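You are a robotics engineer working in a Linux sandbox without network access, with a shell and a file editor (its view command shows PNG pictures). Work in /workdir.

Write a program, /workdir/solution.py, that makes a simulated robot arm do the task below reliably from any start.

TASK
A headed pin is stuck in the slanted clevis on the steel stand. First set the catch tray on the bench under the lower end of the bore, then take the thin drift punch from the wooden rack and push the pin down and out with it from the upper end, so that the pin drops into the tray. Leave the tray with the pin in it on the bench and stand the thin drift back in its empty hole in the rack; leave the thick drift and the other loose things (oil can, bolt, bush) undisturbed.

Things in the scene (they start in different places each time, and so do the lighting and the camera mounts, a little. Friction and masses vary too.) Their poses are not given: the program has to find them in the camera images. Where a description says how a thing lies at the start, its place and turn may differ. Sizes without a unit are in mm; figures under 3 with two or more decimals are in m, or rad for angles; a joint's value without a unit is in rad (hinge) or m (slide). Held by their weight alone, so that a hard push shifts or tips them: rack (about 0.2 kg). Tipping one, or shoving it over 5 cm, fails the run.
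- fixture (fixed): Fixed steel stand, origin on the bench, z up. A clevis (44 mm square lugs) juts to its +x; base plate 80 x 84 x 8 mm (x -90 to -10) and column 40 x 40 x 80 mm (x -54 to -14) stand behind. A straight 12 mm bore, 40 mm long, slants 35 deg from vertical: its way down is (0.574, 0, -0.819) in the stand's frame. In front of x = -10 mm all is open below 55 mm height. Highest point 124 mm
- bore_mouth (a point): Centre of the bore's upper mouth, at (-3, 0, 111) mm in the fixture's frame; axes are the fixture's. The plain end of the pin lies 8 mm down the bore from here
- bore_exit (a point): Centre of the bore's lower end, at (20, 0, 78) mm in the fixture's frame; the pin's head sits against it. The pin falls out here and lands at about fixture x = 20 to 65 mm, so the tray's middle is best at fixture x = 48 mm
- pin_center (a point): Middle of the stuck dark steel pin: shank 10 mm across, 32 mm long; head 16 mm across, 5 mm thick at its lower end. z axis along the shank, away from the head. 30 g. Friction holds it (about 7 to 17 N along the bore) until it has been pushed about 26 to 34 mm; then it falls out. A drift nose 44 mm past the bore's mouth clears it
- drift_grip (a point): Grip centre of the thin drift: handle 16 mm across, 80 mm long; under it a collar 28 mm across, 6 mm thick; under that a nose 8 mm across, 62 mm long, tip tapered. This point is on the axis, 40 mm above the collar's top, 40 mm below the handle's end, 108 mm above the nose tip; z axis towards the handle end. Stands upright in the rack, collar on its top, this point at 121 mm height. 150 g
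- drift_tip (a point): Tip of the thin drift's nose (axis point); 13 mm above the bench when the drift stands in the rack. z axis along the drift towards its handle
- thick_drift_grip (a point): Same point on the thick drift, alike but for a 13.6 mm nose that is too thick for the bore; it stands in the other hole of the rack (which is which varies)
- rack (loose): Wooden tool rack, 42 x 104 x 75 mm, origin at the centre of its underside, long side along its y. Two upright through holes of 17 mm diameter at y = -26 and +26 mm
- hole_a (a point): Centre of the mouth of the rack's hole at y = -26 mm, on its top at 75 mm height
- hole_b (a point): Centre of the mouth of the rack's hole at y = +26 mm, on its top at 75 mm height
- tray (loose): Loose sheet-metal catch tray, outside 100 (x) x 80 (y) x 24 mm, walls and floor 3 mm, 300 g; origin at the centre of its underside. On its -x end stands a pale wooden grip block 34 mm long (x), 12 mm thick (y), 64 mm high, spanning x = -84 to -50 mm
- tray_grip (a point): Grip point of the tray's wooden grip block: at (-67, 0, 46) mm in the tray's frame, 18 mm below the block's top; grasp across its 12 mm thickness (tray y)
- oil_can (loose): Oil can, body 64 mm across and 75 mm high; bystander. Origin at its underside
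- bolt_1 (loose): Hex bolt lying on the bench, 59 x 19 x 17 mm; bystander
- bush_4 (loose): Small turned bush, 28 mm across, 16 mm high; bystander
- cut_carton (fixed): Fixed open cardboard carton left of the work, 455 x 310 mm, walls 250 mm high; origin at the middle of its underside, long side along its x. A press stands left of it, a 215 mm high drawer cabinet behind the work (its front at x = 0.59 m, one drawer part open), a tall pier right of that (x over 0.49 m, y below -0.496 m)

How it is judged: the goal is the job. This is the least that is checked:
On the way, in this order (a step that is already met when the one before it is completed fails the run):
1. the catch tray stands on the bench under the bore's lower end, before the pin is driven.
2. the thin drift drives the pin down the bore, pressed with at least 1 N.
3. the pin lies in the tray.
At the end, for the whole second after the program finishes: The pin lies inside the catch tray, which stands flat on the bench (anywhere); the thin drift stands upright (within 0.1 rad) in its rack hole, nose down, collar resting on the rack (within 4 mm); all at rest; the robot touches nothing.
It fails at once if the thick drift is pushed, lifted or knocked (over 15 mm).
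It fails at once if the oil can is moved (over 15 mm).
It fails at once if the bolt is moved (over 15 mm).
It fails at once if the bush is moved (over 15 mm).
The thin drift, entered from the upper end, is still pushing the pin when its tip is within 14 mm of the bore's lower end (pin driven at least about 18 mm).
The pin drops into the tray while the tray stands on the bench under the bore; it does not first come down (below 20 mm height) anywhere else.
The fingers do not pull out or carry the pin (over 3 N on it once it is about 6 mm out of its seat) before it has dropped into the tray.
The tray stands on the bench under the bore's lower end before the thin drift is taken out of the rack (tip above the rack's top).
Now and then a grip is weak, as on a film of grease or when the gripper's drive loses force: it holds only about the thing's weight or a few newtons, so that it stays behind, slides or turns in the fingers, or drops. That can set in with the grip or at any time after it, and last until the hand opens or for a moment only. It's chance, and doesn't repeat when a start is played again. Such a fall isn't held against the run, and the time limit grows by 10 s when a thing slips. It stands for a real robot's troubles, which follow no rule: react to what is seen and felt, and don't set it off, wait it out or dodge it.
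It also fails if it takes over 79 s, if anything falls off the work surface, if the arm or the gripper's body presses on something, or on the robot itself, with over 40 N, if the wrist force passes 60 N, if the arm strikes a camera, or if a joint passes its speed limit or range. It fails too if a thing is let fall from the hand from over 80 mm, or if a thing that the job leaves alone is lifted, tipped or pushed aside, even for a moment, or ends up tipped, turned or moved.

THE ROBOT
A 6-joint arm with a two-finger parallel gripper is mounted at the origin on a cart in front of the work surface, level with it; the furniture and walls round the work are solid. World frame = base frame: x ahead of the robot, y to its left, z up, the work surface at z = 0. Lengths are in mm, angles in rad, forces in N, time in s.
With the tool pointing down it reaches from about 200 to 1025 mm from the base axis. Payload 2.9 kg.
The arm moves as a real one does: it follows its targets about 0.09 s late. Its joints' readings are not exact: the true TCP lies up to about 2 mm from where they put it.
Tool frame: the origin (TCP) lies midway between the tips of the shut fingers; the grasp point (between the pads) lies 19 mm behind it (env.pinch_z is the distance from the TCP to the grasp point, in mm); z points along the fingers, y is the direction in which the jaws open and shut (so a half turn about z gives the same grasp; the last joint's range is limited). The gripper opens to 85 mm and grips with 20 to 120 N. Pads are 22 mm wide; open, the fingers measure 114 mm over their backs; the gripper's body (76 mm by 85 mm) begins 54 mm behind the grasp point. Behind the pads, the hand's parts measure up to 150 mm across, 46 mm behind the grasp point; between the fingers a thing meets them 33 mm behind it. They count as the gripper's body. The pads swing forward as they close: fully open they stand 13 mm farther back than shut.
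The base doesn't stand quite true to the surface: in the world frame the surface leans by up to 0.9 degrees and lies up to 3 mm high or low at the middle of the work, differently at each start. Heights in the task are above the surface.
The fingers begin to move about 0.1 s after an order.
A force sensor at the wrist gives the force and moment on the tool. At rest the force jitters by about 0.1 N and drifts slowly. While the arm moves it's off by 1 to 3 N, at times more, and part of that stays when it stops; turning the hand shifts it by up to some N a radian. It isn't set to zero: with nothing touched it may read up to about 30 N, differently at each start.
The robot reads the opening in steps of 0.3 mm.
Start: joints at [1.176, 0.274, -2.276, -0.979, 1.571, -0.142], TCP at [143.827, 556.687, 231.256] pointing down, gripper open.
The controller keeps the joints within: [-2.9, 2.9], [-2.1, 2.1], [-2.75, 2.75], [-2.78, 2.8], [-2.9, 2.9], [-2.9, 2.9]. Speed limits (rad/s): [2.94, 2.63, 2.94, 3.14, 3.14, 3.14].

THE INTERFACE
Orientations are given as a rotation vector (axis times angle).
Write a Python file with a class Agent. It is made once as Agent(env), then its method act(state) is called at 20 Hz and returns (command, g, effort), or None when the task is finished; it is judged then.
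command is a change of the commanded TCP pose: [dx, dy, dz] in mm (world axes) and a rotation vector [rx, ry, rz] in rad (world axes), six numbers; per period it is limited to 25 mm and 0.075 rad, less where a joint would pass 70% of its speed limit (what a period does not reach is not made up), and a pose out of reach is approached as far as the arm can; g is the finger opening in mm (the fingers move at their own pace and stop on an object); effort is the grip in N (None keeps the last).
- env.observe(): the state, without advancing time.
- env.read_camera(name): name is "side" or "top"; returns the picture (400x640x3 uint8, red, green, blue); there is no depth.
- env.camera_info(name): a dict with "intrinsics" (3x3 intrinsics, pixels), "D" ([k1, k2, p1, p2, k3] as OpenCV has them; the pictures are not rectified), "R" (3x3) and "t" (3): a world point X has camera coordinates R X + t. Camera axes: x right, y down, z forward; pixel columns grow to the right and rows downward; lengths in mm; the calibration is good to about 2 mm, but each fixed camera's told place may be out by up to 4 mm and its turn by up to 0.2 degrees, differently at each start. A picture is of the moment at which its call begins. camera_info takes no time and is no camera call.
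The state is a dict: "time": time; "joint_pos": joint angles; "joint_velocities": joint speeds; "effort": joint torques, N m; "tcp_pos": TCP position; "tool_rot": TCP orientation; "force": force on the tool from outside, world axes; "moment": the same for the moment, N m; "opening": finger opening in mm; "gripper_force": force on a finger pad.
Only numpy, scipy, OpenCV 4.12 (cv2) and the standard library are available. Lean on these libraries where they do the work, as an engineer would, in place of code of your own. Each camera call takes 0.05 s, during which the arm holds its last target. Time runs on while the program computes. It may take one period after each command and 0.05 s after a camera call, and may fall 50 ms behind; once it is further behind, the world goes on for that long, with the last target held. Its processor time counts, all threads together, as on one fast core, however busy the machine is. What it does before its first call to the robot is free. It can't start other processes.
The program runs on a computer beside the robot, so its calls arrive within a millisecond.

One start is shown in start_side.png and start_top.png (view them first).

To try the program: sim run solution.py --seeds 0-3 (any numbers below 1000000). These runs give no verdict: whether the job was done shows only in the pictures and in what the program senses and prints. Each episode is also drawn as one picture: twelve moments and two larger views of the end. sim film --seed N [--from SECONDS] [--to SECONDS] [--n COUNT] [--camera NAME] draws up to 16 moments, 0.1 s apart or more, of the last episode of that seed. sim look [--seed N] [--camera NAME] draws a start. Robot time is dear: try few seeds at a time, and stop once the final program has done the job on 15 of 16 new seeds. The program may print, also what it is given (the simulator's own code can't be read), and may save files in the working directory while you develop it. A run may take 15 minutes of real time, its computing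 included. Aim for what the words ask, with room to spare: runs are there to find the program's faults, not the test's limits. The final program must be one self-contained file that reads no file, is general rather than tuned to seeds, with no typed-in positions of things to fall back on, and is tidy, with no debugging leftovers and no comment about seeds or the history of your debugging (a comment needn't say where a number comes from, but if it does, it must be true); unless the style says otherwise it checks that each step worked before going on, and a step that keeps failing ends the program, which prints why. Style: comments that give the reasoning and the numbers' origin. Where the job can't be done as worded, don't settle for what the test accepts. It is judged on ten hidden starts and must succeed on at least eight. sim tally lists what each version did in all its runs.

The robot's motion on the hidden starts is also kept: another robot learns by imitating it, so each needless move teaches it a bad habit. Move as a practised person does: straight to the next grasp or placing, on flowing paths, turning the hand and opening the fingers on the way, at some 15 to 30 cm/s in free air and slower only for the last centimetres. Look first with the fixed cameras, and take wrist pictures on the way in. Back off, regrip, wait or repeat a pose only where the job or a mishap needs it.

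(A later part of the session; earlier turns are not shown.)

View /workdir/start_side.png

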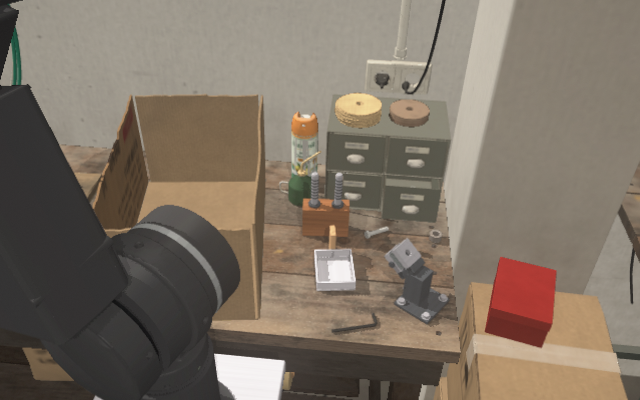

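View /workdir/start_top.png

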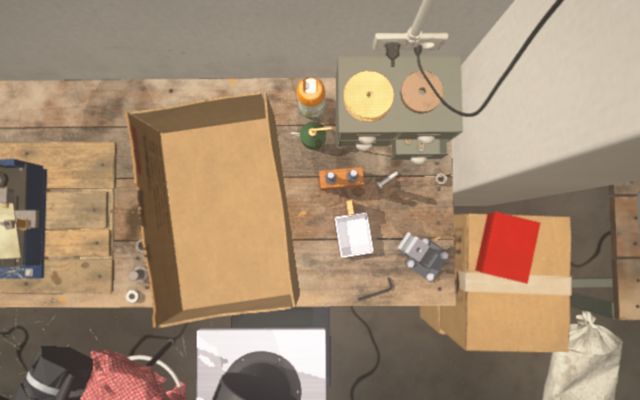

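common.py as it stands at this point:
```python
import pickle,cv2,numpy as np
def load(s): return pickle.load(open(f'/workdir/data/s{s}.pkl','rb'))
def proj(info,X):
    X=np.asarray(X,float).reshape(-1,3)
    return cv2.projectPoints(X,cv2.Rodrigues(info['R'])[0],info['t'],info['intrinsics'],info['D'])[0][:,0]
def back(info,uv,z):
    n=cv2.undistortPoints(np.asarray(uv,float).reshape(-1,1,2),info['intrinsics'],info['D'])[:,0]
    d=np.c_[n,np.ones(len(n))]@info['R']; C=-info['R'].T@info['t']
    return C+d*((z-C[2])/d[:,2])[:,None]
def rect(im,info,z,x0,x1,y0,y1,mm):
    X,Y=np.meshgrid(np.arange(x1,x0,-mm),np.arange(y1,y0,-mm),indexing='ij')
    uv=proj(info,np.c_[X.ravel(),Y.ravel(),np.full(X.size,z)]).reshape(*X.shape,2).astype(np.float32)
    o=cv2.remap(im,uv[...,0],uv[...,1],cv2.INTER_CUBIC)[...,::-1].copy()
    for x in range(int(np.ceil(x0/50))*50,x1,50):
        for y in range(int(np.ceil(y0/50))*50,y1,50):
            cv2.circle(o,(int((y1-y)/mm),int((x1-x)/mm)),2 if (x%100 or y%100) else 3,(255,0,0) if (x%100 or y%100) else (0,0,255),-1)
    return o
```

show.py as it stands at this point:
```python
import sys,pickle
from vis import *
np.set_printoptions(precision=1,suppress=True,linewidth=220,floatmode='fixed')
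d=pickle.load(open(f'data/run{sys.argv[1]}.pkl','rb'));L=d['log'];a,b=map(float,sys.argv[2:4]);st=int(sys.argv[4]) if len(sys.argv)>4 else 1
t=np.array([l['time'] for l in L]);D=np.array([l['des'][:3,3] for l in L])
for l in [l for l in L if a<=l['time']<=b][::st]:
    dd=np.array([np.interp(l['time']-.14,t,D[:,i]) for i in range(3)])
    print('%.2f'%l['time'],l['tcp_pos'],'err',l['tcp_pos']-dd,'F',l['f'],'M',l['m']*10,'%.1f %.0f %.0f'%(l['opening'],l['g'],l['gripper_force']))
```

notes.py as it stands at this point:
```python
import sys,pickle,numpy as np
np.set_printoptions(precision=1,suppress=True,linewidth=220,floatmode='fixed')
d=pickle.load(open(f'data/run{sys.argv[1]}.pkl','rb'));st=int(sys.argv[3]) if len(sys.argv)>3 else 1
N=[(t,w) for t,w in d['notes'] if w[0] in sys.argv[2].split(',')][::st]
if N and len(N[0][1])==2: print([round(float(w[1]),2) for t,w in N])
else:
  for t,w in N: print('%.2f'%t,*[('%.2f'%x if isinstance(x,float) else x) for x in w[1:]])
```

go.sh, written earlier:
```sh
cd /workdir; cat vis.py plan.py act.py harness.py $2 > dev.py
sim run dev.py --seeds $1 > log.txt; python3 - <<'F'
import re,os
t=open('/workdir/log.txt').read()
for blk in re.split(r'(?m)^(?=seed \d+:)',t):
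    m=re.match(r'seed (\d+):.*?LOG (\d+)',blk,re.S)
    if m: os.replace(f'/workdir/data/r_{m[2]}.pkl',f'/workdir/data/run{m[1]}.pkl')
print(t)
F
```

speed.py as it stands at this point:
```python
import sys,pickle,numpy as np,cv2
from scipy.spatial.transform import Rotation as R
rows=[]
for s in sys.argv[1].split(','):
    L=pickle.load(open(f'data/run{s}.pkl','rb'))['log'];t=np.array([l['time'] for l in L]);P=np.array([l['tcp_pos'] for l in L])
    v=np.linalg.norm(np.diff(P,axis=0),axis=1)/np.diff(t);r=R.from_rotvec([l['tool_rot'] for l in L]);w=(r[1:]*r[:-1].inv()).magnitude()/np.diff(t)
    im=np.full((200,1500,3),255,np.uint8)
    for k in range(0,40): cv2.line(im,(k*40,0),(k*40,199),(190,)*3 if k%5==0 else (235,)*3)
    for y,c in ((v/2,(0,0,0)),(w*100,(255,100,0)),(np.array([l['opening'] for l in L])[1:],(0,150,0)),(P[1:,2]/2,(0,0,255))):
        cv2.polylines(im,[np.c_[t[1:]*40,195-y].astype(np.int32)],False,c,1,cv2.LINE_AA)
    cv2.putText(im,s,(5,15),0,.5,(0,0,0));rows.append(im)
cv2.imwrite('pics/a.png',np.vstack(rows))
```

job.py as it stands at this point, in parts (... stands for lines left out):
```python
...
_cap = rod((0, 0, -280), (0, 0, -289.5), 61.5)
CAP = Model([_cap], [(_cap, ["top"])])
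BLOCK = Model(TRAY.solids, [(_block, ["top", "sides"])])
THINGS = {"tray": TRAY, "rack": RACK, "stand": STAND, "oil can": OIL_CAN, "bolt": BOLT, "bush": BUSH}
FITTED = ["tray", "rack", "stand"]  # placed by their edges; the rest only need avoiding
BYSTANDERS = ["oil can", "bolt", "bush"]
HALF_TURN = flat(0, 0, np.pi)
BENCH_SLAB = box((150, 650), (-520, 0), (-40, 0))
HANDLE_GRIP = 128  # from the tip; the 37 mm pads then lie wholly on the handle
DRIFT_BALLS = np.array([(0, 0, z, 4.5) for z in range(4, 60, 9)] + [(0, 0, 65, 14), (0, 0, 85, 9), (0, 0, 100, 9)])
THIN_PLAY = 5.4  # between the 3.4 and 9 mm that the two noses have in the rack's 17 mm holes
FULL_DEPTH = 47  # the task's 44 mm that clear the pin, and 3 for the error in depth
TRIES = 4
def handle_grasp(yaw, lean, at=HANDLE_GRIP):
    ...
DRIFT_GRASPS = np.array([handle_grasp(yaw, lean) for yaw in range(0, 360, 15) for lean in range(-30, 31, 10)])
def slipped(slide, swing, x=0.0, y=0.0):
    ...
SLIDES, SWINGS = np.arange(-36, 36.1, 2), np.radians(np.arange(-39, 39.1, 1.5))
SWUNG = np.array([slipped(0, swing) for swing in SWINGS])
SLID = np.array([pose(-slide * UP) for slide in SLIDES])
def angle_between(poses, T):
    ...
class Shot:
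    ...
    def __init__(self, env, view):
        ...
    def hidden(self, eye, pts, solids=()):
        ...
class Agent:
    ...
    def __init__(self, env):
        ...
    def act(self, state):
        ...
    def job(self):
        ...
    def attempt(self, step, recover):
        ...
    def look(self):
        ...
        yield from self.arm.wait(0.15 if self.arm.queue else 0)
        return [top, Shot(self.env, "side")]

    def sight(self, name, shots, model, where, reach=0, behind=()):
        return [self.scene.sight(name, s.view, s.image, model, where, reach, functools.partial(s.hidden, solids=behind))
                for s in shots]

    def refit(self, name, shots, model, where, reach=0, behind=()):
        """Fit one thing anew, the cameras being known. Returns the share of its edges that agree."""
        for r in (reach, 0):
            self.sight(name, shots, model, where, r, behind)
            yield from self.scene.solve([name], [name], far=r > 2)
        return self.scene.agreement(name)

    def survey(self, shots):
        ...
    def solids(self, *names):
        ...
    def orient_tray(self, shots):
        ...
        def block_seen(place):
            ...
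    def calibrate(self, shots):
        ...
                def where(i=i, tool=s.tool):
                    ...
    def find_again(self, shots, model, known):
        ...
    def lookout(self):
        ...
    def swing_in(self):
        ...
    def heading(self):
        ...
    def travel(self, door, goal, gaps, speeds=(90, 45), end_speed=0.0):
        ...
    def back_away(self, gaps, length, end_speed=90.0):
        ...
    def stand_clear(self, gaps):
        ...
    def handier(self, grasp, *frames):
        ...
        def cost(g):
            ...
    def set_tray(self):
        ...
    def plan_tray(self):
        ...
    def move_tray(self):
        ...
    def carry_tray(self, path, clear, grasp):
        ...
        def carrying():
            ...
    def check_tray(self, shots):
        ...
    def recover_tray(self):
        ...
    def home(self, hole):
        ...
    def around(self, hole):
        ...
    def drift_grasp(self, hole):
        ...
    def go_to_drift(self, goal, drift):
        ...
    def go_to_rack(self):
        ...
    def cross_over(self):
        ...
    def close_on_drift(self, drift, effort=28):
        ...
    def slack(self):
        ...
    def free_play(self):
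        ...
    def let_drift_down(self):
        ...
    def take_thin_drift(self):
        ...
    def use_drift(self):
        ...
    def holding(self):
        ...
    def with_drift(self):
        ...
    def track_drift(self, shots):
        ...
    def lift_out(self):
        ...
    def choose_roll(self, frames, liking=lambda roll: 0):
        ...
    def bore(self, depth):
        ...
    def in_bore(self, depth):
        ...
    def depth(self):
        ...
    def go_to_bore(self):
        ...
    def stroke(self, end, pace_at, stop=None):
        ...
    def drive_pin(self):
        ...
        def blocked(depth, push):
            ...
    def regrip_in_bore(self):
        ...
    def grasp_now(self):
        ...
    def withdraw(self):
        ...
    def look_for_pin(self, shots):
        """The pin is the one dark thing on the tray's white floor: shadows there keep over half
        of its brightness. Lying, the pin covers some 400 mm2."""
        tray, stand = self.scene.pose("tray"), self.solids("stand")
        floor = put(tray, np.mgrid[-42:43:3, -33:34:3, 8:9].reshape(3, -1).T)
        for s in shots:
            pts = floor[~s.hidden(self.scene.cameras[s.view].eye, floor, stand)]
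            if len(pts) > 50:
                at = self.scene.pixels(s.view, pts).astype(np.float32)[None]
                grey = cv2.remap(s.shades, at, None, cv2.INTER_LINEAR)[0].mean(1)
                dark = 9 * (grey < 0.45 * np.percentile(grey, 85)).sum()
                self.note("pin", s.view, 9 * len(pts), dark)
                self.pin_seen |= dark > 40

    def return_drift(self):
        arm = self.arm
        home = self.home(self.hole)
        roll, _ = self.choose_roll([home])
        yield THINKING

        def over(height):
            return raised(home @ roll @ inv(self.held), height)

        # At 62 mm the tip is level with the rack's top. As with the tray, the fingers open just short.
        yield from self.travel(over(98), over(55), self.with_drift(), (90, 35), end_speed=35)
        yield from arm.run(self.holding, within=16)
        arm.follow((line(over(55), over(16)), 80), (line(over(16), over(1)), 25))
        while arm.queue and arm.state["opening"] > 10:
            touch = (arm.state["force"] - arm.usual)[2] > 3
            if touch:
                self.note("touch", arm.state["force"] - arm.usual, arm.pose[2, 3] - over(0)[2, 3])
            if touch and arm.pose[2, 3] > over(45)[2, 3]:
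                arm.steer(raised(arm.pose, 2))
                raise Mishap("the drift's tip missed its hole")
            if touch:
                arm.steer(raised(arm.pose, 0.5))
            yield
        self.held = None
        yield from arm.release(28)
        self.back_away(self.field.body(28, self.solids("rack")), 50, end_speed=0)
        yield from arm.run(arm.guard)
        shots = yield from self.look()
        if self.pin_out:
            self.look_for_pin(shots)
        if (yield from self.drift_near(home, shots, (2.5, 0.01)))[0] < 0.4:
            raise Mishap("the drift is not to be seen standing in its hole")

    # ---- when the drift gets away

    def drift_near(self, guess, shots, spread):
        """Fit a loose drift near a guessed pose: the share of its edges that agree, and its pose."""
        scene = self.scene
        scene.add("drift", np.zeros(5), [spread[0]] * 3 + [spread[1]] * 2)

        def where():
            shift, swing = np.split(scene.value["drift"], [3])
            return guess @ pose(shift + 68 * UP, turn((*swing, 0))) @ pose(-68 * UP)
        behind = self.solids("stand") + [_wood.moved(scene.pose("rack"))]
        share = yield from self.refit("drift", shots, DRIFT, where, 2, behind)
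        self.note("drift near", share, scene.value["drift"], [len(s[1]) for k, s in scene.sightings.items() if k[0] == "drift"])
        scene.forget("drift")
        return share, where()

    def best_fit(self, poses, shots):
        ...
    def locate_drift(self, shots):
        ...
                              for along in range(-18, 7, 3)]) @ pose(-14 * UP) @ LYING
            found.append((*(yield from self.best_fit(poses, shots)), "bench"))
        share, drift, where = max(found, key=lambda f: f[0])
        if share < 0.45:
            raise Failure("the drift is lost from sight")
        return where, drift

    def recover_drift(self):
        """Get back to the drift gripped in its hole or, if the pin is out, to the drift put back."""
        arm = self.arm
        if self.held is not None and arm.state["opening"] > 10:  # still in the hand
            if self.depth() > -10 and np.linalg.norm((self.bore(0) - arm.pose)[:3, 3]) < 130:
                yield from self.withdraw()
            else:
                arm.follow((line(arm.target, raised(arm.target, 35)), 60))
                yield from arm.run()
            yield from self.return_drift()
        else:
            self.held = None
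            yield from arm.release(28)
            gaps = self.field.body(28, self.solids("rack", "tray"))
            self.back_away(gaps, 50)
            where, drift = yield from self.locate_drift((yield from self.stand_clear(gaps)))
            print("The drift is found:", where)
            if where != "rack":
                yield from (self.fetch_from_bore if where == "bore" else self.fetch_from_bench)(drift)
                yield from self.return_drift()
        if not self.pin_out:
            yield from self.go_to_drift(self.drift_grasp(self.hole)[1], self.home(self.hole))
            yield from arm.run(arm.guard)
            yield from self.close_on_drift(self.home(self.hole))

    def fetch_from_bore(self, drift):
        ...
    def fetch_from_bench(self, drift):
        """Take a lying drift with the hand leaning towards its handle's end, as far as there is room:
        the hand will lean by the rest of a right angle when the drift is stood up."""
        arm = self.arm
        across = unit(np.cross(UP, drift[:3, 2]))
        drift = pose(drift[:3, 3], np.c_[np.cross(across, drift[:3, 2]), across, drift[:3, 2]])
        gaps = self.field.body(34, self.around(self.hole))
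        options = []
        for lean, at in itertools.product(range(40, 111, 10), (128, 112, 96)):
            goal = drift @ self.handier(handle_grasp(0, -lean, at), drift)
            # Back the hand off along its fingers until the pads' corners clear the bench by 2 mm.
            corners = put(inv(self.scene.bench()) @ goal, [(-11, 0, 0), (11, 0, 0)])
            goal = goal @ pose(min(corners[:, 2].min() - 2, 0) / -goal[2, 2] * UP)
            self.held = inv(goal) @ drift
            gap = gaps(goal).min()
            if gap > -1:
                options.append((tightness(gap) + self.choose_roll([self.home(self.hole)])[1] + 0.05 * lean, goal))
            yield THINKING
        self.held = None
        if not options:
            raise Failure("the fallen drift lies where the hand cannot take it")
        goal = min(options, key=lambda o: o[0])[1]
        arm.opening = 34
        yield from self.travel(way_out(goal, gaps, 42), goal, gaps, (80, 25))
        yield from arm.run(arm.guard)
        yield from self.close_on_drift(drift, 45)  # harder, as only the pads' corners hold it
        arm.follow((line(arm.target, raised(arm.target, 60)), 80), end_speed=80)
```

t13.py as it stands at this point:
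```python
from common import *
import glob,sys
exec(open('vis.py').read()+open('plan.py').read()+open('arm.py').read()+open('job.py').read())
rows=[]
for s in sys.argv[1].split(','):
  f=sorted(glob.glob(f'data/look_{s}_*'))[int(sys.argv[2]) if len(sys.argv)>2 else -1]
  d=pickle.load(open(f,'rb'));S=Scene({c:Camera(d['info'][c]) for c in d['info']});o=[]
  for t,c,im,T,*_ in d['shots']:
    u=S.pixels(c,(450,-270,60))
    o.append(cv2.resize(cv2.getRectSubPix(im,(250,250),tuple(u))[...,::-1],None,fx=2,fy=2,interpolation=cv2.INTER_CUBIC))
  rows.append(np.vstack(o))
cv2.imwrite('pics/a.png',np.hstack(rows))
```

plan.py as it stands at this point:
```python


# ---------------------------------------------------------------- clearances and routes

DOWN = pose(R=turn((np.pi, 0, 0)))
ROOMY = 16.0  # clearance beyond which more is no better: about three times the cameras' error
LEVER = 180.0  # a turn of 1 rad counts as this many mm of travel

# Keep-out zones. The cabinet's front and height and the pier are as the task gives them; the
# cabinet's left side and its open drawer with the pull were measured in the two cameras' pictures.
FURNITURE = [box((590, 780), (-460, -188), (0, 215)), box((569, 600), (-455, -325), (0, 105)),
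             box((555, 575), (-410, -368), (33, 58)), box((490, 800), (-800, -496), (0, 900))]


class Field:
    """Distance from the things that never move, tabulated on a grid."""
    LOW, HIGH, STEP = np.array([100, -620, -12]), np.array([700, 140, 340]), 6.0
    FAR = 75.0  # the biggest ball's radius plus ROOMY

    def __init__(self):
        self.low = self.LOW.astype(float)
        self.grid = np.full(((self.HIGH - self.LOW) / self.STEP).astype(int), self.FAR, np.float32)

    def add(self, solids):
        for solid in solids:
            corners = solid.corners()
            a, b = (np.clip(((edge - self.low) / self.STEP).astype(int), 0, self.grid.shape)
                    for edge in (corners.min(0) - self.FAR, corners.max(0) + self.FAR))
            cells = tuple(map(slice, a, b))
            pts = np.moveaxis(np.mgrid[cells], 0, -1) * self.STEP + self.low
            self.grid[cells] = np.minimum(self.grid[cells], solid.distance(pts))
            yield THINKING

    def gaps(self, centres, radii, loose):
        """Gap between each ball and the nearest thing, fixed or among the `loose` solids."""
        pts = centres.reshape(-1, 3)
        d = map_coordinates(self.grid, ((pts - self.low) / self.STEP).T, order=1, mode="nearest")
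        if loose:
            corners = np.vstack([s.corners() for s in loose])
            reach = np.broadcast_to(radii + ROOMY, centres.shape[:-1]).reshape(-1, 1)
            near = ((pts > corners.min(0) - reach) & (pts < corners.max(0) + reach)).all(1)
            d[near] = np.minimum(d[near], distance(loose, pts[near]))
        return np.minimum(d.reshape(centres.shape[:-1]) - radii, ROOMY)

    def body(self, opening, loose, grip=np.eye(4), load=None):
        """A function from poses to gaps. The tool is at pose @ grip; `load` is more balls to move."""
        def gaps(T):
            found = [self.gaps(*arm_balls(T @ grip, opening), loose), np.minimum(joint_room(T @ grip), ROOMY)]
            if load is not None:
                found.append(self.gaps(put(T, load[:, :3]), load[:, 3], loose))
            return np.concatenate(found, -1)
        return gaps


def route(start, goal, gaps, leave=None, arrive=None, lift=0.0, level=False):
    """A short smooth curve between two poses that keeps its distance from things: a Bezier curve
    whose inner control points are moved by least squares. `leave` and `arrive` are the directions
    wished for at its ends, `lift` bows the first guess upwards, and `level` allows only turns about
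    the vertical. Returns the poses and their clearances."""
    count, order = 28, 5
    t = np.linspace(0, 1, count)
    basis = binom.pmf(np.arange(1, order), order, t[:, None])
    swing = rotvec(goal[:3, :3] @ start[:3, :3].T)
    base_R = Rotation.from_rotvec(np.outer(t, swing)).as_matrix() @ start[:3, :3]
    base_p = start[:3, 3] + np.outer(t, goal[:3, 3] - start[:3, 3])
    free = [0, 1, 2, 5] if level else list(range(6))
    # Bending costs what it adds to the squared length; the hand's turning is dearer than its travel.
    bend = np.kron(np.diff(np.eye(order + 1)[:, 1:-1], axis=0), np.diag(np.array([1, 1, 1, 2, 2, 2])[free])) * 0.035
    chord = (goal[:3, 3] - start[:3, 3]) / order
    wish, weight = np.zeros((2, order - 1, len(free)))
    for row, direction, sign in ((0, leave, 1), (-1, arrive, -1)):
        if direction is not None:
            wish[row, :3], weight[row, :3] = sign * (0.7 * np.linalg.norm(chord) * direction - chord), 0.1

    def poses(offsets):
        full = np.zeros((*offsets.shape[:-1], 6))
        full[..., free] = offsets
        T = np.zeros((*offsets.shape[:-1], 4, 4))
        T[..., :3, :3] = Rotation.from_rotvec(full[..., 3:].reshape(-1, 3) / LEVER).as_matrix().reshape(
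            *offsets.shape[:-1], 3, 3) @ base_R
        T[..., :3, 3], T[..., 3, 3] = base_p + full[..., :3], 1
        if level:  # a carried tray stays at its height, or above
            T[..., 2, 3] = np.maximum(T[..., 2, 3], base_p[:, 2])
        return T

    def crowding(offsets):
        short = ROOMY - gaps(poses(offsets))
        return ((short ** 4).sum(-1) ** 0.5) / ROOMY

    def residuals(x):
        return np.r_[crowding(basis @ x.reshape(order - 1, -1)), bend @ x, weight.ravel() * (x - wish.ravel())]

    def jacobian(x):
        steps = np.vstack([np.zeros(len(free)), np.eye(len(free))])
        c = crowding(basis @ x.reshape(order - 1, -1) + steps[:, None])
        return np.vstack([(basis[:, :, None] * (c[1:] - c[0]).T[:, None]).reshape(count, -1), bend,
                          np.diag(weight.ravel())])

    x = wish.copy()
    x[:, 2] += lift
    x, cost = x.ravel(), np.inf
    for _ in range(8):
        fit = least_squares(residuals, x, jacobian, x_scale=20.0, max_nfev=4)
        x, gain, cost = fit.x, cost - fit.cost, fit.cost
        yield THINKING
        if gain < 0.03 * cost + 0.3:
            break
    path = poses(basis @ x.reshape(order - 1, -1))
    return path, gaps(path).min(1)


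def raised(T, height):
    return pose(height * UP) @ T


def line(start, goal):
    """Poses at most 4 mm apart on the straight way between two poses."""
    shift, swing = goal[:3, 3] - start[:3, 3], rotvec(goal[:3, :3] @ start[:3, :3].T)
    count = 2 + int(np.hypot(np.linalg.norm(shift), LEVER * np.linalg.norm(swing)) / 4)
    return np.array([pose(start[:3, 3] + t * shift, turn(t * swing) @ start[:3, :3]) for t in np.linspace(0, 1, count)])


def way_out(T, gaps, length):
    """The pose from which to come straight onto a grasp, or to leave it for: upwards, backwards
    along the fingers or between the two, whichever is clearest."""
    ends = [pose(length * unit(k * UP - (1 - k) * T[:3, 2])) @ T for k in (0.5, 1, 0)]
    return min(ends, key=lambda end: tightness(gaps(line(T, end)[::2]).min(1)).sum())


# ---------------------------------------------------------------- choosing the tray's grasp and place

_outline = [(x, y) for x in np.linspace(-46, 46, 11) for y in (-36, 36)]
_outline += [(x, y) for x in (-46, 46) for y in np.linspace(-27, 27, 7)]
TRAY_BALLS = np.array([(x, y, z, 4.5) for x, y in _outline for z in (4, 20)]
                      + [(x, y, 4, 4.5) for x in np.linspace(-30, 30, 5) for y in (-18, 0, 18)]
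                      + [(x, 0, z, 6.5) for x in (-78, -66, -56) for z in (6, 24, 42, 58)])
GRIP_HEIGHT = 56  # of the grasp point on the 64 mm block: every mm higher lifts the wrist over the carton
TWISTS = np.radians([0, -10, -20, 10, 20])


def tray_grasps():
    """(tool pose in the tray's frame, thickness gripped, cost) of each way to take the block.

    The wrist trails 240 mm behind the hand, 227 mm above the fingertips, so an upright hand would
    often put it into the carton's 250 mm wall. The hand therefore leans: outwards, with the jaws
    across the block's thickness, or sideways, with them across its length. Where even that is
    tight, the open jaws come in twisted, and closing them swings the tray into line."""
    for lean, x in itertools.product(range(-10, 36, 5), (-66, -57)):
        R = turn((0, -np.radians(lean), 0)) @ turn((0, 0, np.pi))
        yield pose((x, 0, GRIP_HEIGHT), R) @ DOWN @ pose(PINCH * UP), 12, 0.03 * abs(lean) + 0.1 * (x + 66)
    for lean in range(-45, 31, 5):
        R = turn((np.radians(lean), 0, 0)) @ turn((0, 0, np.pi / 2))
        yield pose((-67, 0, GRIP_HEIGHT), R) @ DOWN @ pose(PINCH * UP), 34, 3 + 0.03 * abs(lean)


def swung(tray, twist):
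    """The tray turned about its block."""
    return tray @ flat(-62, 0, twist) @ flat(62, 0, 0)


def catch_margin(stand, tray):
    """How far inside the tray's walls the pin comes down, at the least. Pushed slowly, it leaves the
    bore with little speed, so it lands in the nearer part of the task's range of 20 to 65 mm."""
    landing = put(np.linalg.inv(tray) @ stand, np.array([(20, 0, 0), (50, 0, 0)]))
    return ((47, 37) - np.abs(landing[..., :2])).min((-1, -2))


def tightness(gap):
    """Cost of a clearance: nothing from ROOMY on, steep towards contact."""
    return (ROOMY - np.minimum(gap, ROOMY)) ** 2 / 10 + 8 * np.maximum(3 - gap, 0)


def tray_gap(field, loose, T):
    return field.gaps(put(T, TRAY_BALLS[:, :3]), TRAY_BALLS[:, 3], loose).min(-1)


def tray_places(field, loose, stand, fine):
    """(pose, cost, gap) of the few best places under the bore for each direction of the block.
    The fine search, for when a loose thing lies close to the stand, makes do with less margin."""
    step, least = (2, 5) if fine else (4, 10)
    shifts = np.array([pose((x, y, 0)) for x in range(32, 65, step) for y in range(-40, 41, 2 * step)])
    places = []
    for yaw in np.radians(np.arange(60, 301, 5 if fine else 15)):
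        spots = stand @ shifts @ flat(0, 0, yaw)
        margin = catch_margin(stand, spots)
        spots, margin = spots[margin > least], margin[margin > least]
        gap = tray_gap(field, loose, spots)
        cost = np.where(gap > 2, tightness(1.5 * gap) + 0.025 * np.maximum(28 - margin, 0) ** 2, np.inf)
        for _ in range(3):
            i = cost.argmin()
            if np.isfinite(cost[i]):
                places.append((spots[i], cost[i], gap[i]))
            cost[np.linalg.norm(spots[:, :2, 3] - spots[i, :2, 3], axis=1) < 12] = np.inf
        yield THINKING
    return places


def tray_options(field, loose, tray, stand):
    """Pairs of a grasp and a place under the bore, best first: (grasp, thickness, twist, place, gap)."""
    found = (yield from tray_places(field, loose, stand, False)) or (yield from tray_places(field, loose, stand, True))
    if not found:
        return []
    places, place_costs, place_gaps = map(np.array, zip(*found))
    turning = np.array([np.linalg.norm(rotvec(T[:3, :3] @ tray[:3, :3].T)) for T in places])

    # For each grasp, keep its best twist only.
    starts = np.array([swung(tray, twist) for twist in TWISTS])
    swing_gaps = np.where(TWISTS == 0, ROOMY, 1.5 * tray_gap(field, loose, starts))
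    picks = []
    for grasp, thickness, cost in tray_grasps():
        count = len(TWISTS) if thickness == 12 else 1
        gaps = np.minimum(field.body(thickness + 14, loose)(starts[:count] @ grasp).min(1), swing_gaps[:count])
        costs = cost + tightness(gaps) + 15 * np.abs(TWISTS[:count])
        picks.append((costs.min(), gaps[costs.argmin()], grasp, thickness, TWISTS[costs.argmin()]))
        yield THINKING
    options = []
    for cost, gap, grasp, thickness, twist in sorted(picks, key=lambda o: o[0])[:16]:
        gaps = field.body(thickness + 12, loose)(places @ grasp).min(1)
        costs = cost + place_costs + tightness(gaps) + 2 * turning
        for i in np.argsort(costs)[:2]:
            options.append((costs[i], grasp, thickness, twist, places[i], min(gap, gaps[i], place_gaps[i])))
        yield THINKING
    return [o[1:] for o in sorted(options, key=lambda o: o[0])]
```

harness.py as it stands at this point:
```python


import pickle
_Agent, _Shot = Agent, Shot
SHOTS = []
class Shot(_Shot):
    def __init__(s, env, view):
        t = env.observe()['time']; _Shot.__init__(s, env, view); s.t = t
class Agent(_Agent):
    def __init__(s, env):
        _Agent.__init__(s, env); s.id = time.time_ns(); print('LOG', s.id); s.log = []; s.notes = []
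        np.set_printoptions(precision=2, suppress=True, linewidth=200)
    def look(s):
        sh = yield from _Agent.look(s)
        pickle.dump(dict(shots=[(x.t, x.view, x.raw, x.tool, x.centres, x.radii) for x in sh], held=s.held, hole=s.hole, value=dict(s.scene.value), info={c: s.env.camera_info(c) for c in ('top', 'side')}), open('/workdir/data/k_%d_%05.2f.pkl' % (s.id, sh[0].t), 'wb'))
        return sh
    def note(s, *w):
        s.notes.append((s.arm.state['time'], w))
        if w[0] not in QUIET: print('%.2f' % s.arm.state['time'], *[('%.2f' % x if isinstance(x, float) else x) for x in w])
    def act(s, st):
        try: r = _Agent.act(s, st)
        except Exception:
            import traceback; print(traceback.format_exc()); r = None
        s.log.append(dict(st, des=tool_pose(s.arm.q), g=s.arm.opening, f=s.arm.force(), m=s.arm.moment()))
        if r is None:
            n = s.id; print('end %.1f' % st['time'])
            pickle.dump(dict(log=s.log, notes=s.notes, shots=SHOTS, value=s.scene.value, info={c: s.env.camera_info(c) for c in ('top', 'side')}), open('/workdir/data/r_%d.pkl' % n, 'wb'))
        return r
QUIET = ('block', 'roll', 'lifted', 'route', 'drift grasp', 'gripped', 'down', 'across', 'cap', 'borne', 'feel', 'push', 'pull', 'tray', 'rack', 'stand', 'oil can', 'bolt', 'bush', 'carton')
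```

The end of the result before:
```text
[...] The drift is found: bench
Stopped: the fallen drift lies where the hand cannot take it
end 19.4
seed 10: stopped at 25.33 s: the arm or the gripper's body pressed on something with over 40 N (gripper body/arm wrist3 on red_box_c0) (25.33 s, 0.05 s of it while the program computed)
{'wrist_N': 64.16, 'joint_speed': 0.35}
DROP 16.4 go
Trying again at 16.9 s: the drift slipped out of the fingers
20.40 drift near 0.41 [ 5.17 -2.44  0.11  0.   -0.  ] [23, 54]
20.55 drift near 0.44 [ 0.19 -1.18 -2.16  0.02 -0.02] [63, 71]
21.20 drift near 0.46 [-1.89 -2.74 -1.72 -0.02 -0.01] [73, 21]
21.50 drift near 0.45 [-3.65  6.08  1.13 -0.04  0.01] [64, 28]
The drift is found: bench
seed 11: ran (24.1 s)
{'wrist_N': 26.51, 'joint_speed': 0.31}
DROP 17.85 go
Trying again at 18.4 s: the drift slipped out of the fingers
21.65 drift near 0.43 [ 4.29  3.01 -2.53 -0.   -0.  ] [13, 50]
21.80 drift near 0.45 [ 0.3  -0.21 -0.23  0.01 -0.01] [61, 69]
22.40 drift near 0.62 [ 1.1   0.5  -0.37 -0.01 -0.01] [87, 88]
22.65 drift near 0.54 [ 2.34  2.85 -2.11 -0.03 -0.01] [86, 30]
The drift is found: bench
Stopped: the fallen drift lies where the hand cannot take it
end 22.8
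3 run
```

```bash
cd /workdir; mkdir -p drops; for s in 4 10 11; do cp $(ls data/look_${s}_* | tail -1) drops/d$s.pkl; done; cat > t14.py <<'E'
from common import *
import glob,sys
exec(open('vis.py').read()+open('plan.py').read()+open('arm.py').read()+open('job.py').read())
np.set_printoptions(precision=2,suppress=True,linewidth=200)
def agent(f):
  d=pickle.load(open(f,'rb'));S=Scene({c:Camera(d['info'][c]) for c in d['info']})
  for k,v in d['value'].items():
      if k not in S.value: S.add(k,v,np.ones(len(v)) if len(v)!=3 else (20,20,.3))
      S.value[k]=v
  A=Agent(None);A.scene=S;A.hole=d['hole'];A.note=lambda *a:print(*a) if a[0]!='roll' else 0;shots=[]
  for t,c,im,T,ce,ra in d['shots']:
    s=Shot.__new__(Shot);s.view,s.raw,s.image,s.shades,s.tool,s.centres,s.radii=c,im,light(im),im.astype(np.float32),T,ce,ra;shots.append(s)
  return A,shots
def run(g):
  try:
    while 1: next(g)
  except StopIteration as e: return e.value
if __name__=='__main__':
 rows=[]
 for f in sorted(glob.glob('drops/'+(sys.argv[1] if len(sys.argv)>1 else '*'))):
  A,shots=agent(f);S=A.scene;print(f)
  try: w,D=run(A.locate_drift(shots))
  except Failure as e: print(e);continue
  print(w,put(inv(S.bench()),put(D,[(0,0,0),(0,0,148)])).ravel());o=[]
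  for s in shots:
    u=S.pixels(s.view,put(D,(0,0,74))).astype(int)-45
    im=cv2.resize(cv2.getRectSubPix(s.raw,(90,90),tuple(u+44.5))[...,::-1],None,fx=4,fy=4,interpolation=cv2.INTER_CUBIC)
    pts,_=DRIFT.visible_edges(put(inv(D),S.cameras[s.view].eye))
    for p in S.pixels(s.view,put(D,pts)): cv2.circle(im,tuple(map(int,(p-u+.5)*4)),1,(0,0,255),-1)
    o.append(im)
  rows.append(np.vstack(o))
 cv2.imwrite('pics/a.png',np.hstack(rows))
E
python3 t14.py
```

View /workdir/pics/a.png

```text
drops/d10.pkl
drift near 0.40594059405940597 [ 5.17 -2.44  0.1   0.   -0.  ] [23, 54]
drift near 0.4444444444444444 [ 0.19 -1.18 -2.16  0.02 -0.02] [63, 71]
drift near 0.4563106796116505 [-1.89 -2.74 -1.72 -0.02 -0.01] [73, 21]
drift near 0.44761904761904764 [-3.65  6.08  1.13 -0.04  0.01] [64, 28]
bench [ 417.64 -341.87   44.5   352.96 -460.15  -16.57]
drops/d11.pkl
drift near 0.43243243243243246 [ 4.29  3.01 -2.53 -0.   -0.  ] [13, 50]
drift near 0.44654088050314467 [ 0.3  -0.21 -0.23  0.01 -0.01] [61, 69]
drift near 0.6201117318435754 [ 1.1   0.5  -0.37 -0.01 -0.01] [87, 88]
drift near 0.5433070866141733 [ 2.34  2.85 -2.11 -0.03 -0.01] [86, 30]
bench [ 419.   -143.79   17.28  286.92 -209.88    7.81]
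drops/d4.pkl
drift near 0.41414141414141414 [ 4.75  3.82 -0.65 -0.   -0.  ] [19, 54]
drift near 0.3765432098765432 [ 0.96 -0.68 -0.79 -0.01  0.01] [65, 52]
drift near 0.5833333333333334 [ 0.16 -0.48  1.44  0.   -0.03] [89, 88]
drift near 0.6060606060606061 [-0.36  1.2  -0.57 -0.04 -0.01] [86, 72]
bench [ 282.48 -289.32   54.28  401.18 -234.02  -14.69]
```

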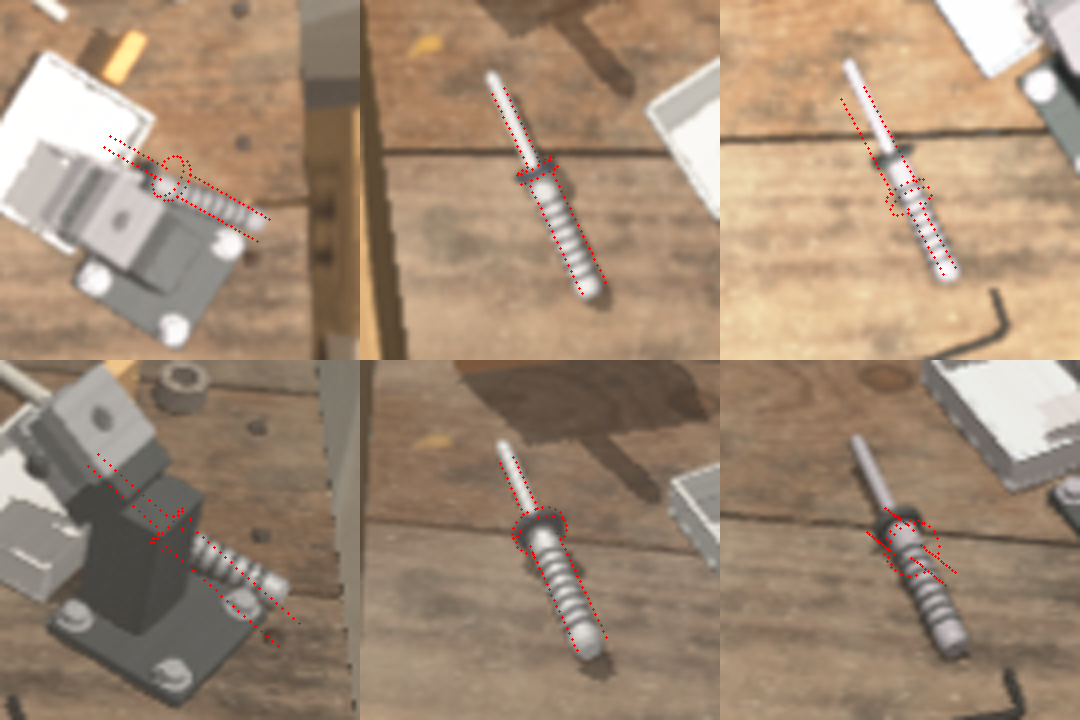

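```bash
cd /workdir; python3 show.py 10 24.9 25.4 3 2>&1 | tail -3; python3 - <<'E'
s=open('/workdir/job.py').read()
a=s.index("    def drift_near(self"); b=s.index("    def recover_drift")
s=s[:a]+'''    def in_rack(self, shots):
        """Whether the dark collar covers the wood round the hole. Steel's warmth is 0, the rack's 0.55."""
        a = np.linspace(0, 2 * np.pi, 24, endpoint=False)
        ring = put(self.home(self.hole), np.c_[11 * np.cos(a), 11 * np.sin(a), np.full(24, 65)])
        warmth = np.concatenate([looks(self.sample(s, ring)[None])[0, :, 1] for s in shots])
        self.note("in rack", len(warmth), np.median(warmth))
        return len(warmth) > 0 and np.median(warmth) < 0.25

    def resting_poses(self, shots):
        """Sets of poses in which a fallen drift may have come to rest, each with its kind of place."""
        # In the bore it sags on its 4 mm of play, the more the less deep it is.
        sets = [("bore", np.array([self.bore(depth) @ pose(depth * UP, turn((0, -sag, 0))) @ pose(-depth * UP)
                                   for depth in range(14, 63, 2) for sag in np.arange(0, 0.25, 0.03)]))]
        # On the bench it may be propped on the tray or the stand's plate. The top picture leaves
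        # open how high it lies along the line of sight, how steeply, and which end is which.
        _, place = yield from self.find_again(shots, LYING_DRIFT, THINGS)
        ray = self.scene.cameras["top"].eye - (*place[:2], 0)
        for flip in (0, np.pi):
            middle = flat(*place) @ flat(6, 0, flip)
            poses = np.array([pose(height * ray / ray[2]) @ middle @ pose((along, 0, 14), turn((0, slope, 0)))
                              for height in range(0, 29, 4) for slope in np.arange(-0.42, 0.43, 0.06)
                              for along in range(-18, 7, 3)]) @ pose(-14 * UP) @ LYING
            lowest = (put(poses, np.outer((0, 65, 148), UP))[..., 2] - (4, 14, 8)).min(1)
            sets.append(("bench", self.scene.bench() @ poses[(lowest > -3) & (lowest < 10)]))
        return sets

    def locate_drift(self, shots):
        """Where the drift has come to rest: ("rack" | "bore" | "bench", pose)."""
        scene = self.scene
        yield from self.refit("rack", shots, RACK, functools.partial(scene.pose, "rack"), 4)
        if self.in_rack(shots):
            return "rack", self.home(self.hole)
        found = []
        for kind, poses in (yield from self.resting_poses(shots)):
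            scores = yield from scene.scores(poses, shots, DRIFT)
            found.append((scores.max(), kind, poses[scores.argmax()]))
        _, kind, guess = max(found, key=lambda f: f[0])
        scene.add("drift", np.zeros(5), (2, 2, 2, 0.03, 0.03))

        def where():
            shift, swing = np.split(scene.value["drift"], [3])
            return guess @ pose(shift + 68 * UP, turn((*swing, 0))) @ pose(-68 * UP)
        share = yield from self.refit("drift", shots, DRIFT, where, 2, self.solids("stand"))
        scene.forget("drift")
        self.note("located", [round(f[0], 1) for f in found], share)
        if share < 0.5:
            raise Failure("the drift is lost from sight")
        return kind, where()

'''+s[b:]
s=s.replace('''        if (yield from self.drift_near(home, shots, (2.5, 0.01)))[0] < 0.4:
''','''        if not self.in_rack(shots):
''')
a=s.index("        tray, stand = self.scene.pose(\"tray\"), self.solids(\"stand\")"); b=s.index("    def return_drift")
s=s[:a]+'''        floor = put(self.scene.pose("tray"), np.mgrid[-42:43:3, -33:34:3, 8:9].reshape(3, -1).T)
        for s in shots:
            grey = self.sample(s, floor).mean(1)
            if len(grey) > 50:
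                dark_area = 3 * 3 * (grey < 0.45 * np.percentile(grey, 85)).sum()
                self.note("pin", s.view, 9 * len(grey), dark_area)
                self.pin_seen |= dark_area > 40

'''+s[b:]
s=s.replace('''    def refit(self, name''','''    def sample(self, shot, pts):
        """The colours at those of the points that neither the arm nor the stand hides."""
        at = self.scene.pixels(shot.view, pts).astype(np.float32)[None]
        colours = cv2.remap(shot.shades, at, None, cv2.INTER_LINEAR)[0]
        return colours[~shot.hidden(self.scene.cameras[shot.view].eye, pts, self.solids("stand"))]

    def refit(self, name''')
s=s.replace("warmth = np.concatenate([looks(self.sample(s, ring)[None])[0, :, 1] for s in shots])","red, _, blue = np.vstack([self.sample(s, ring) for s in shots]).T\n        warmth = (red - blue) / (red + blue + 1)")
open('/workdir/job.py','w').write(s)
E
python3 t14.py; python3 - <<'E'
import sys;sys.argv=['']
from t14 import *
for s in (9,2,17,24):
    A,sh=agent(sorted(glob.glob(f'data/look_{s}_*'))[-1]);A.in_rack(sh)
E
```

View /workdir/start_side.png

View /workdir/start_top.png

```text
drops/d10.pkl
in rack 48 0.39589944
located [np.float64(6.7), np.float64(7.3), np.float64(7.5)] 0.5
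bench [ 355.23 -454.48   13.68  423.08 -323.63   27.03]
drops/d11.pkl
in rack 48 0.40467808
located [np.float64(7.4), np.float64(14.2), np.float64(10.5)] 0.6256983240223464
bench [ 418.92 -143.76   17.59  286.88 -209.91    7.87]
drops/d4.pkl
in rack 48 0.38669857
located [np.float64(7.6), np.float64(14.1), np.float64(10.8)] 0.5752688172043011
bench [ 418.63 -231.13   13.66  282.23 -287.87   22.63]
in rack 24 0.02420658
in rack 24 -0.007912487
in rack 24 0.045752037
in rack 24 0.0033728457
```

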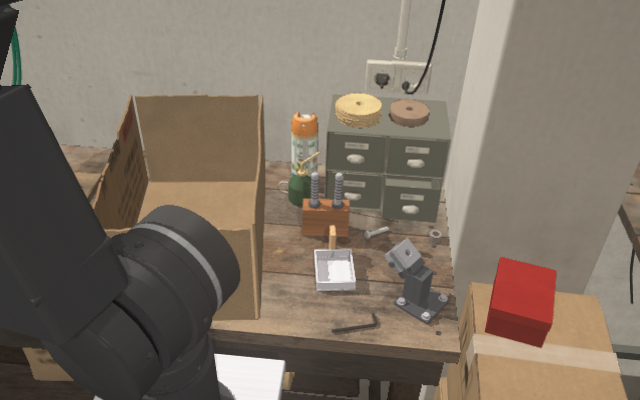

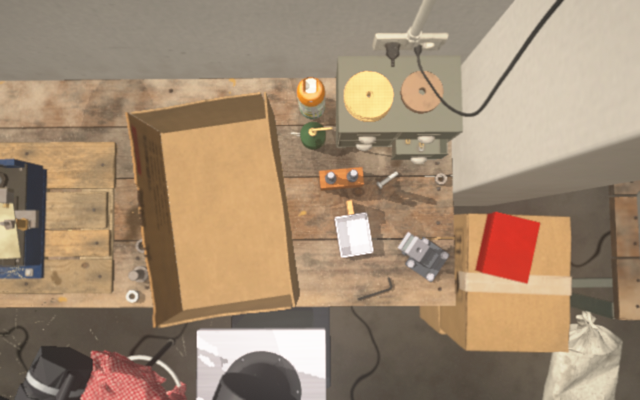

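```bash
cd /workdir; python3 - <<'E'
from common import *
for sd in (0,1,2,3):
  d=load(sd);out=[]
  P={}
  for c in ('top','side'):
    im=d[c][0].astype(int);m=((im[...,0]>2.2*im[...,1])&(im[...,0]>90)).astype(np.uint8);m[:,:450]=0;m[:200]=0
    ys,xs=np.nonzero(m);P[c]=np.c_[xs,ys]
  t=P['top'];s=P['side']
  a=t[t[:,1].argmin()];b=s[s[:,1].argmin()]
  zs=np.arange(-100,300,2);e=[np.linalg.norm(back(d['top_info'],a,z)-back(d['side_info'],b,z)) for z in zs];z=zs[np.argmin(e)]
  X=back(d['top_info'],t,z);print(z,min(e).round(),X.min(0).round(),X.max(0).round())
  print(back(d['top_info'],[(452,213),(453,305),(160,305)],0).round())
E
```

```text
28 3.0 [ 267. -690.   28.] [ 438. -530.   28.]
[[ 434. -468.    0.]
 [ 208. -467.    0.]
 [ 205.  252.    0.]]
50 15.0 [ 264. -675.   50.] [ 423. -520.   50.]
[[ 393. -486.    0.]
 [ 167. -483.    0.]
 [ 181.  237.    0.]]
40 11.0 [ 270. -681.   40.] [ 433. -527.   40.]
[[ 405. -482.    0.]
 [ 177. -474.    0.]
 [ 196.  256.    0.]]
34 2.0 [ 265. -691.   34.] [ 436. -533.   34.]
[[ 407. -481.    0.]
 [ 179. -477.   -0.]
 [ 187.  249.    0.]]
```

```bash
cd /workdir; python3 - <<'E'
s=open('job.py').read()
s=s.replace("np.median(warmth) < 0.25","np.median(warmth) < 0.2").replace("Steel's warmth is 0, the rack's 0.55.","Steel's warmth is 0, the wood's 0.4 or more.")
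s=s.replace("        _, kind, guess = max(found, key=lambda f: f[0])\n","        best, kind, guess = max(found, key=lambda f: f[0])\n")
s=s.replace("        if share < 0.5:\n            raise Failure(\"the drift is lost","        # A true find scores nearly twice as much as the poses in the wrong kind of place.\n        if share < 0.4 or best < 1.3 * min(f[0] for f in found):\n            raise Failure(\"the drift is lost")
s=s.replace("range(40, 111, 10)","range(40, 121, 10)")
open('job.py','w').write(s)
s=open('plan.py').read()
s=s.replace('''# cabinet's left side and its open drawer with the pull were measured in the two cameras' pictures.''','''# cabinet's left side, its open drawer with the pull, and the boxes stacked right of the bench were
# measured in the two cameras' pictures.''')
s=s.replace("box((490, 800), (-800, -496), (0, 900))]","box((490, 800), (-800, -496), (0, 900)),\n             box((200, 490), (-800, -510), (-100, 55))]")
open('plan.py','w').write(s)
E
F="shift|option|play|tray check"
(cat drop.py; echo "LONG=.32; WIDE=21; TRIG=lambda s,st: s.phase=='drive' and s.depth()>16") > x.py; bash go.sh 5 x.py | grep -v -E "$F"
(cat drop.py; echo "LONG=.6; WIDE=24; TRIG=lambda s,st: s.phase=='out'") > x.py; bash go.sh 6 x.py | grep -v -E "$F"
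(cat drop.py; echo "LONG=.4; WIDE=19; TRIG=lambda s,st: s.phase=='lift'") > x.py; bash go.sh 8 x.py | grep -v -E "$F"
(cat drop.py; echo "LONG=.12; WIDE=17; TRIG=lambda s,st: s.phase=='go' and np.linalg.norm((s.arm.pose-s.seat)[:2,3])>40") > x.py; bash go.sh 12 x.py | grep -v -E "$F"
```

```text
seed 5: ran (13.75 s, 0.05 s of it while the program computed)
{'wrist_N': 4.15, 'joint_speed': 0.33}
Stopped: a planned movement leaves the joints' range
end 12.4
1 run
seed 6: ran (40.8 s)
{'wrist_N': 41.6, 'joint_speed': 0.34}
16.95 track 0.00 0.00 1.00 [-0.63 -0.    0.42  0.5 ] 0.78
21.00 track -32.00 13.50 0.82 [ 1.44 -0.   -0.19 -0.36] 0.33
21.00 pushed 17.32 47.61 0.00
DROP 21.0 out
Trying again at 21.9 s: the drift slipped out of the fingers
25.30 in rack 48 0.38834307
25.85 located [np.float64(12.1), np.float64(8.5), np.float64(8.4)] 0.58
The drift is found: bore
30.75 pin top 4401 63
30.75 pin side 4734 297
31.15 track 14.00 16.50 0.83 [-0.34 -0.01  0.1   0.04] 0.46
36.15 pin top 4401 18
36.15 pin side 4806 324
36.15 in rack 40 0.35597396
Trying again at 36.1 s: the drift is not to be seen standing in its hole
39.00 in rack 48 0.38921338
39.50 located [np.float64(8.2), np.float64(8.6), np.float64(8.4)] 0.50
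Stopped: the drift is lost from sight
end 39.5
1 run
seed 8: ran (31.95 s)
{'wrist_N': 11.21, 'joint_speed': 0.39}
DROP 12.65 lift
15.75 track 14.00 1.50 0.92 [ 0.38  0.01 -0.6  -0.99] 0.56
20.25 track -18.00 16.50 0.93 [ 0.44 -0.   -0.33  0.09] 0.34
20.25 pushed 13.97 47.58 0.00
21.35 pin top 4662 0
21.35 pin side 5490 387
21.70 track 32.00 36.00 0.90 [ 0.26  0.   -0.12  0.3 ] 0.49
26.90 pin top 504 198
26.90 pin side 5490 495
26.90 in rack 10 0.49560365
Trying again at 26.9 s: the drift is not to be seen standing in its hole
30.15 in rack 48 0.42455816
30.55 located [np.float64(6.9), np.float64(15.4), np.float64(12.2)] 0.63
The drift is found: bench
Stopped: the fallen drift lies where the hand cannot take it
end 30.6
1 run
seed 12: ran (46.8 s)
{'wrist_N': 4.69, 'joint_speed': 0.46}
DROP 17.35 go
Trying again at 17.7 s: the drift slipped out of the fingers
20.90 in rack 48 0.3972206
21.25 located [np.float64(6.9), np.float64(10.1), np.float64(8.6)] 0.45
The drift is found: bench
Trying again at 25.2 s: the fingers did not close on the drift's handle
28.85 in rack 48 0.39791054
29.30 located [np.float64(6.9), np.float64(9.8), np.float64(8.8)] 0.52
The drift is found: bench
Trying again at 33.4 s: the fingers did not close on the drift's handle
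36.90 in rack 48 0.39804003
37.40 located [np.float64(6.9), np.float64(9.5), np.float64(8.3)] 0.45
The drift is found: bench
Trying again at 41.5 s: the fingers did not close on the drift's handle
44.95 in rack 48 0.40015608
45.50 located [np.float64(6.9), np.float64(8.9), np.float64(8.8)] 0.54
Stopped: the drift is lost from sight
end 45.5
1 run
```

```bash
cd /workdir; ls data/look_6_* data/look_8_*; cat > t15.py <<'E'
import sys
from t14 import *
o=[]
for f in sys.argv[1:]:
  A,shots=agent(glob.glob(f'data/look_{f}*')[0]);S=A.scene;A.held=h0=pickle.load(open(glob.glob(f'data/look_{f}*')[0],'rb'))['held']
  N=[];A.note=lambda *a:print(f,*a)
  run(A.track_drift(shots));col=[]
  for s in shots:
    D=s.tool@h0;u=S.pixels(s.view,put(D,(0,0,74))).astype(int)-45
    im=cv2.resize((255*(cv2.getRectSubPix(s.raw,(90,90),tuple(u+44.5))[...,::-1]/255)**.7).astype(np.uint8),None,fx=4,fy=4,interpolation=cv2.INTER_CUBIC)
    for D,c in ((s.tool@h0,(0,200,0)),(s.tool@A.held,(0,0,255))):
      pts,_=DRIFT.visible_edges(put(inv(D),S.cameras[s.view].eye));pts=put(D,pts);pts=pts[~s.hidden(S.cameras[s.view].eye,pts)]
      for p in S.pixels(s.view,pts): cv2.circle(im,tuple(map(int,(p-u+.5)*4)),1,c,-1)
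    col.append(im)
  o.append(np.vstack(col))
cv2.imwrite('pics/a.png',np.hstack(o))
E
python3 t15.py 6_20 6_30 8_15 8_19 8_21; python3 notes.py 5 roll,route,"drift grasp"; python3 show.py 5 12.3 12.4
```

View /workdir/pics/a.png

```text
data/look_6_00.00.pkl
data/look_6_04.75.pkl
data/look_6_09.55.pkl
data/look_6_16.45.pkl
data/look_6_20.55.pkl
data/look_6_25.10.pkl
data/look_6_30.55.pkl
data/look_6_36.15.pkl
data/look_6_38.80.pkl
data/look_8_00.00.pkl
data/look_8_04.55.pkl
data/look_8_09.95.pkl
data/look_8_15.20.pkl
data/look_8_19.85.pkl
data/look_8_21.15.pkl
data/look_8_26.90.pkl
data/look_8_30.00.pkl
6_20 track -32.0 13.5 0.8214994227604709 [ 1.44 -0.   -0.19 -0.36] 0.3333333333333333
6_30 track 14.0 16.5 0.83396729081049 [-0.34 -0.01  0.1   0.04] 0.4647887323943662
8_15 track 14.0 1.5000000000000002 0.9159433955219988 [ 0.38  0.01 -0.6  -0.99] 0.5592105263157895
8_19 track -18.0 16.5 0.9308075999540303 [ 0.44 -0.   -0.33  0.09] 0.3389830508474576
8_21 track 32.0 36.0 0.8990325505100523 [ 0.26  0.   -0.12  0.3 ] 0.4906832298136646
2.65 0 10.38 6
7.95 0 0.00 12.75
7.95 1 0.00 16.00
8.05 0 9.38 6
12.35 0 0.00 12.73
12.45 0 9.38 6
12.30 [ 531.0 -139.2  122.9] err [0.4 0.4 0.9] F [ 0.1  0.2 -0.1] M [ 0.1 -0.1 -0.1] 21.0 28 0
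12.35 [ 531.0 -139.2  122.9] err [0.2 0.4 0.9] F [ 0.2  0.2 -0.1] M [ 0.2 -0.1 -0.0] 27.5 28 0
12.40 [ 531.0 -139.2  122.9] err [-0.1  0.3  0.9] F [0.3 0.0 0.1] M [ 0.2 -0.1 -0.0] 28.1 28 0
```

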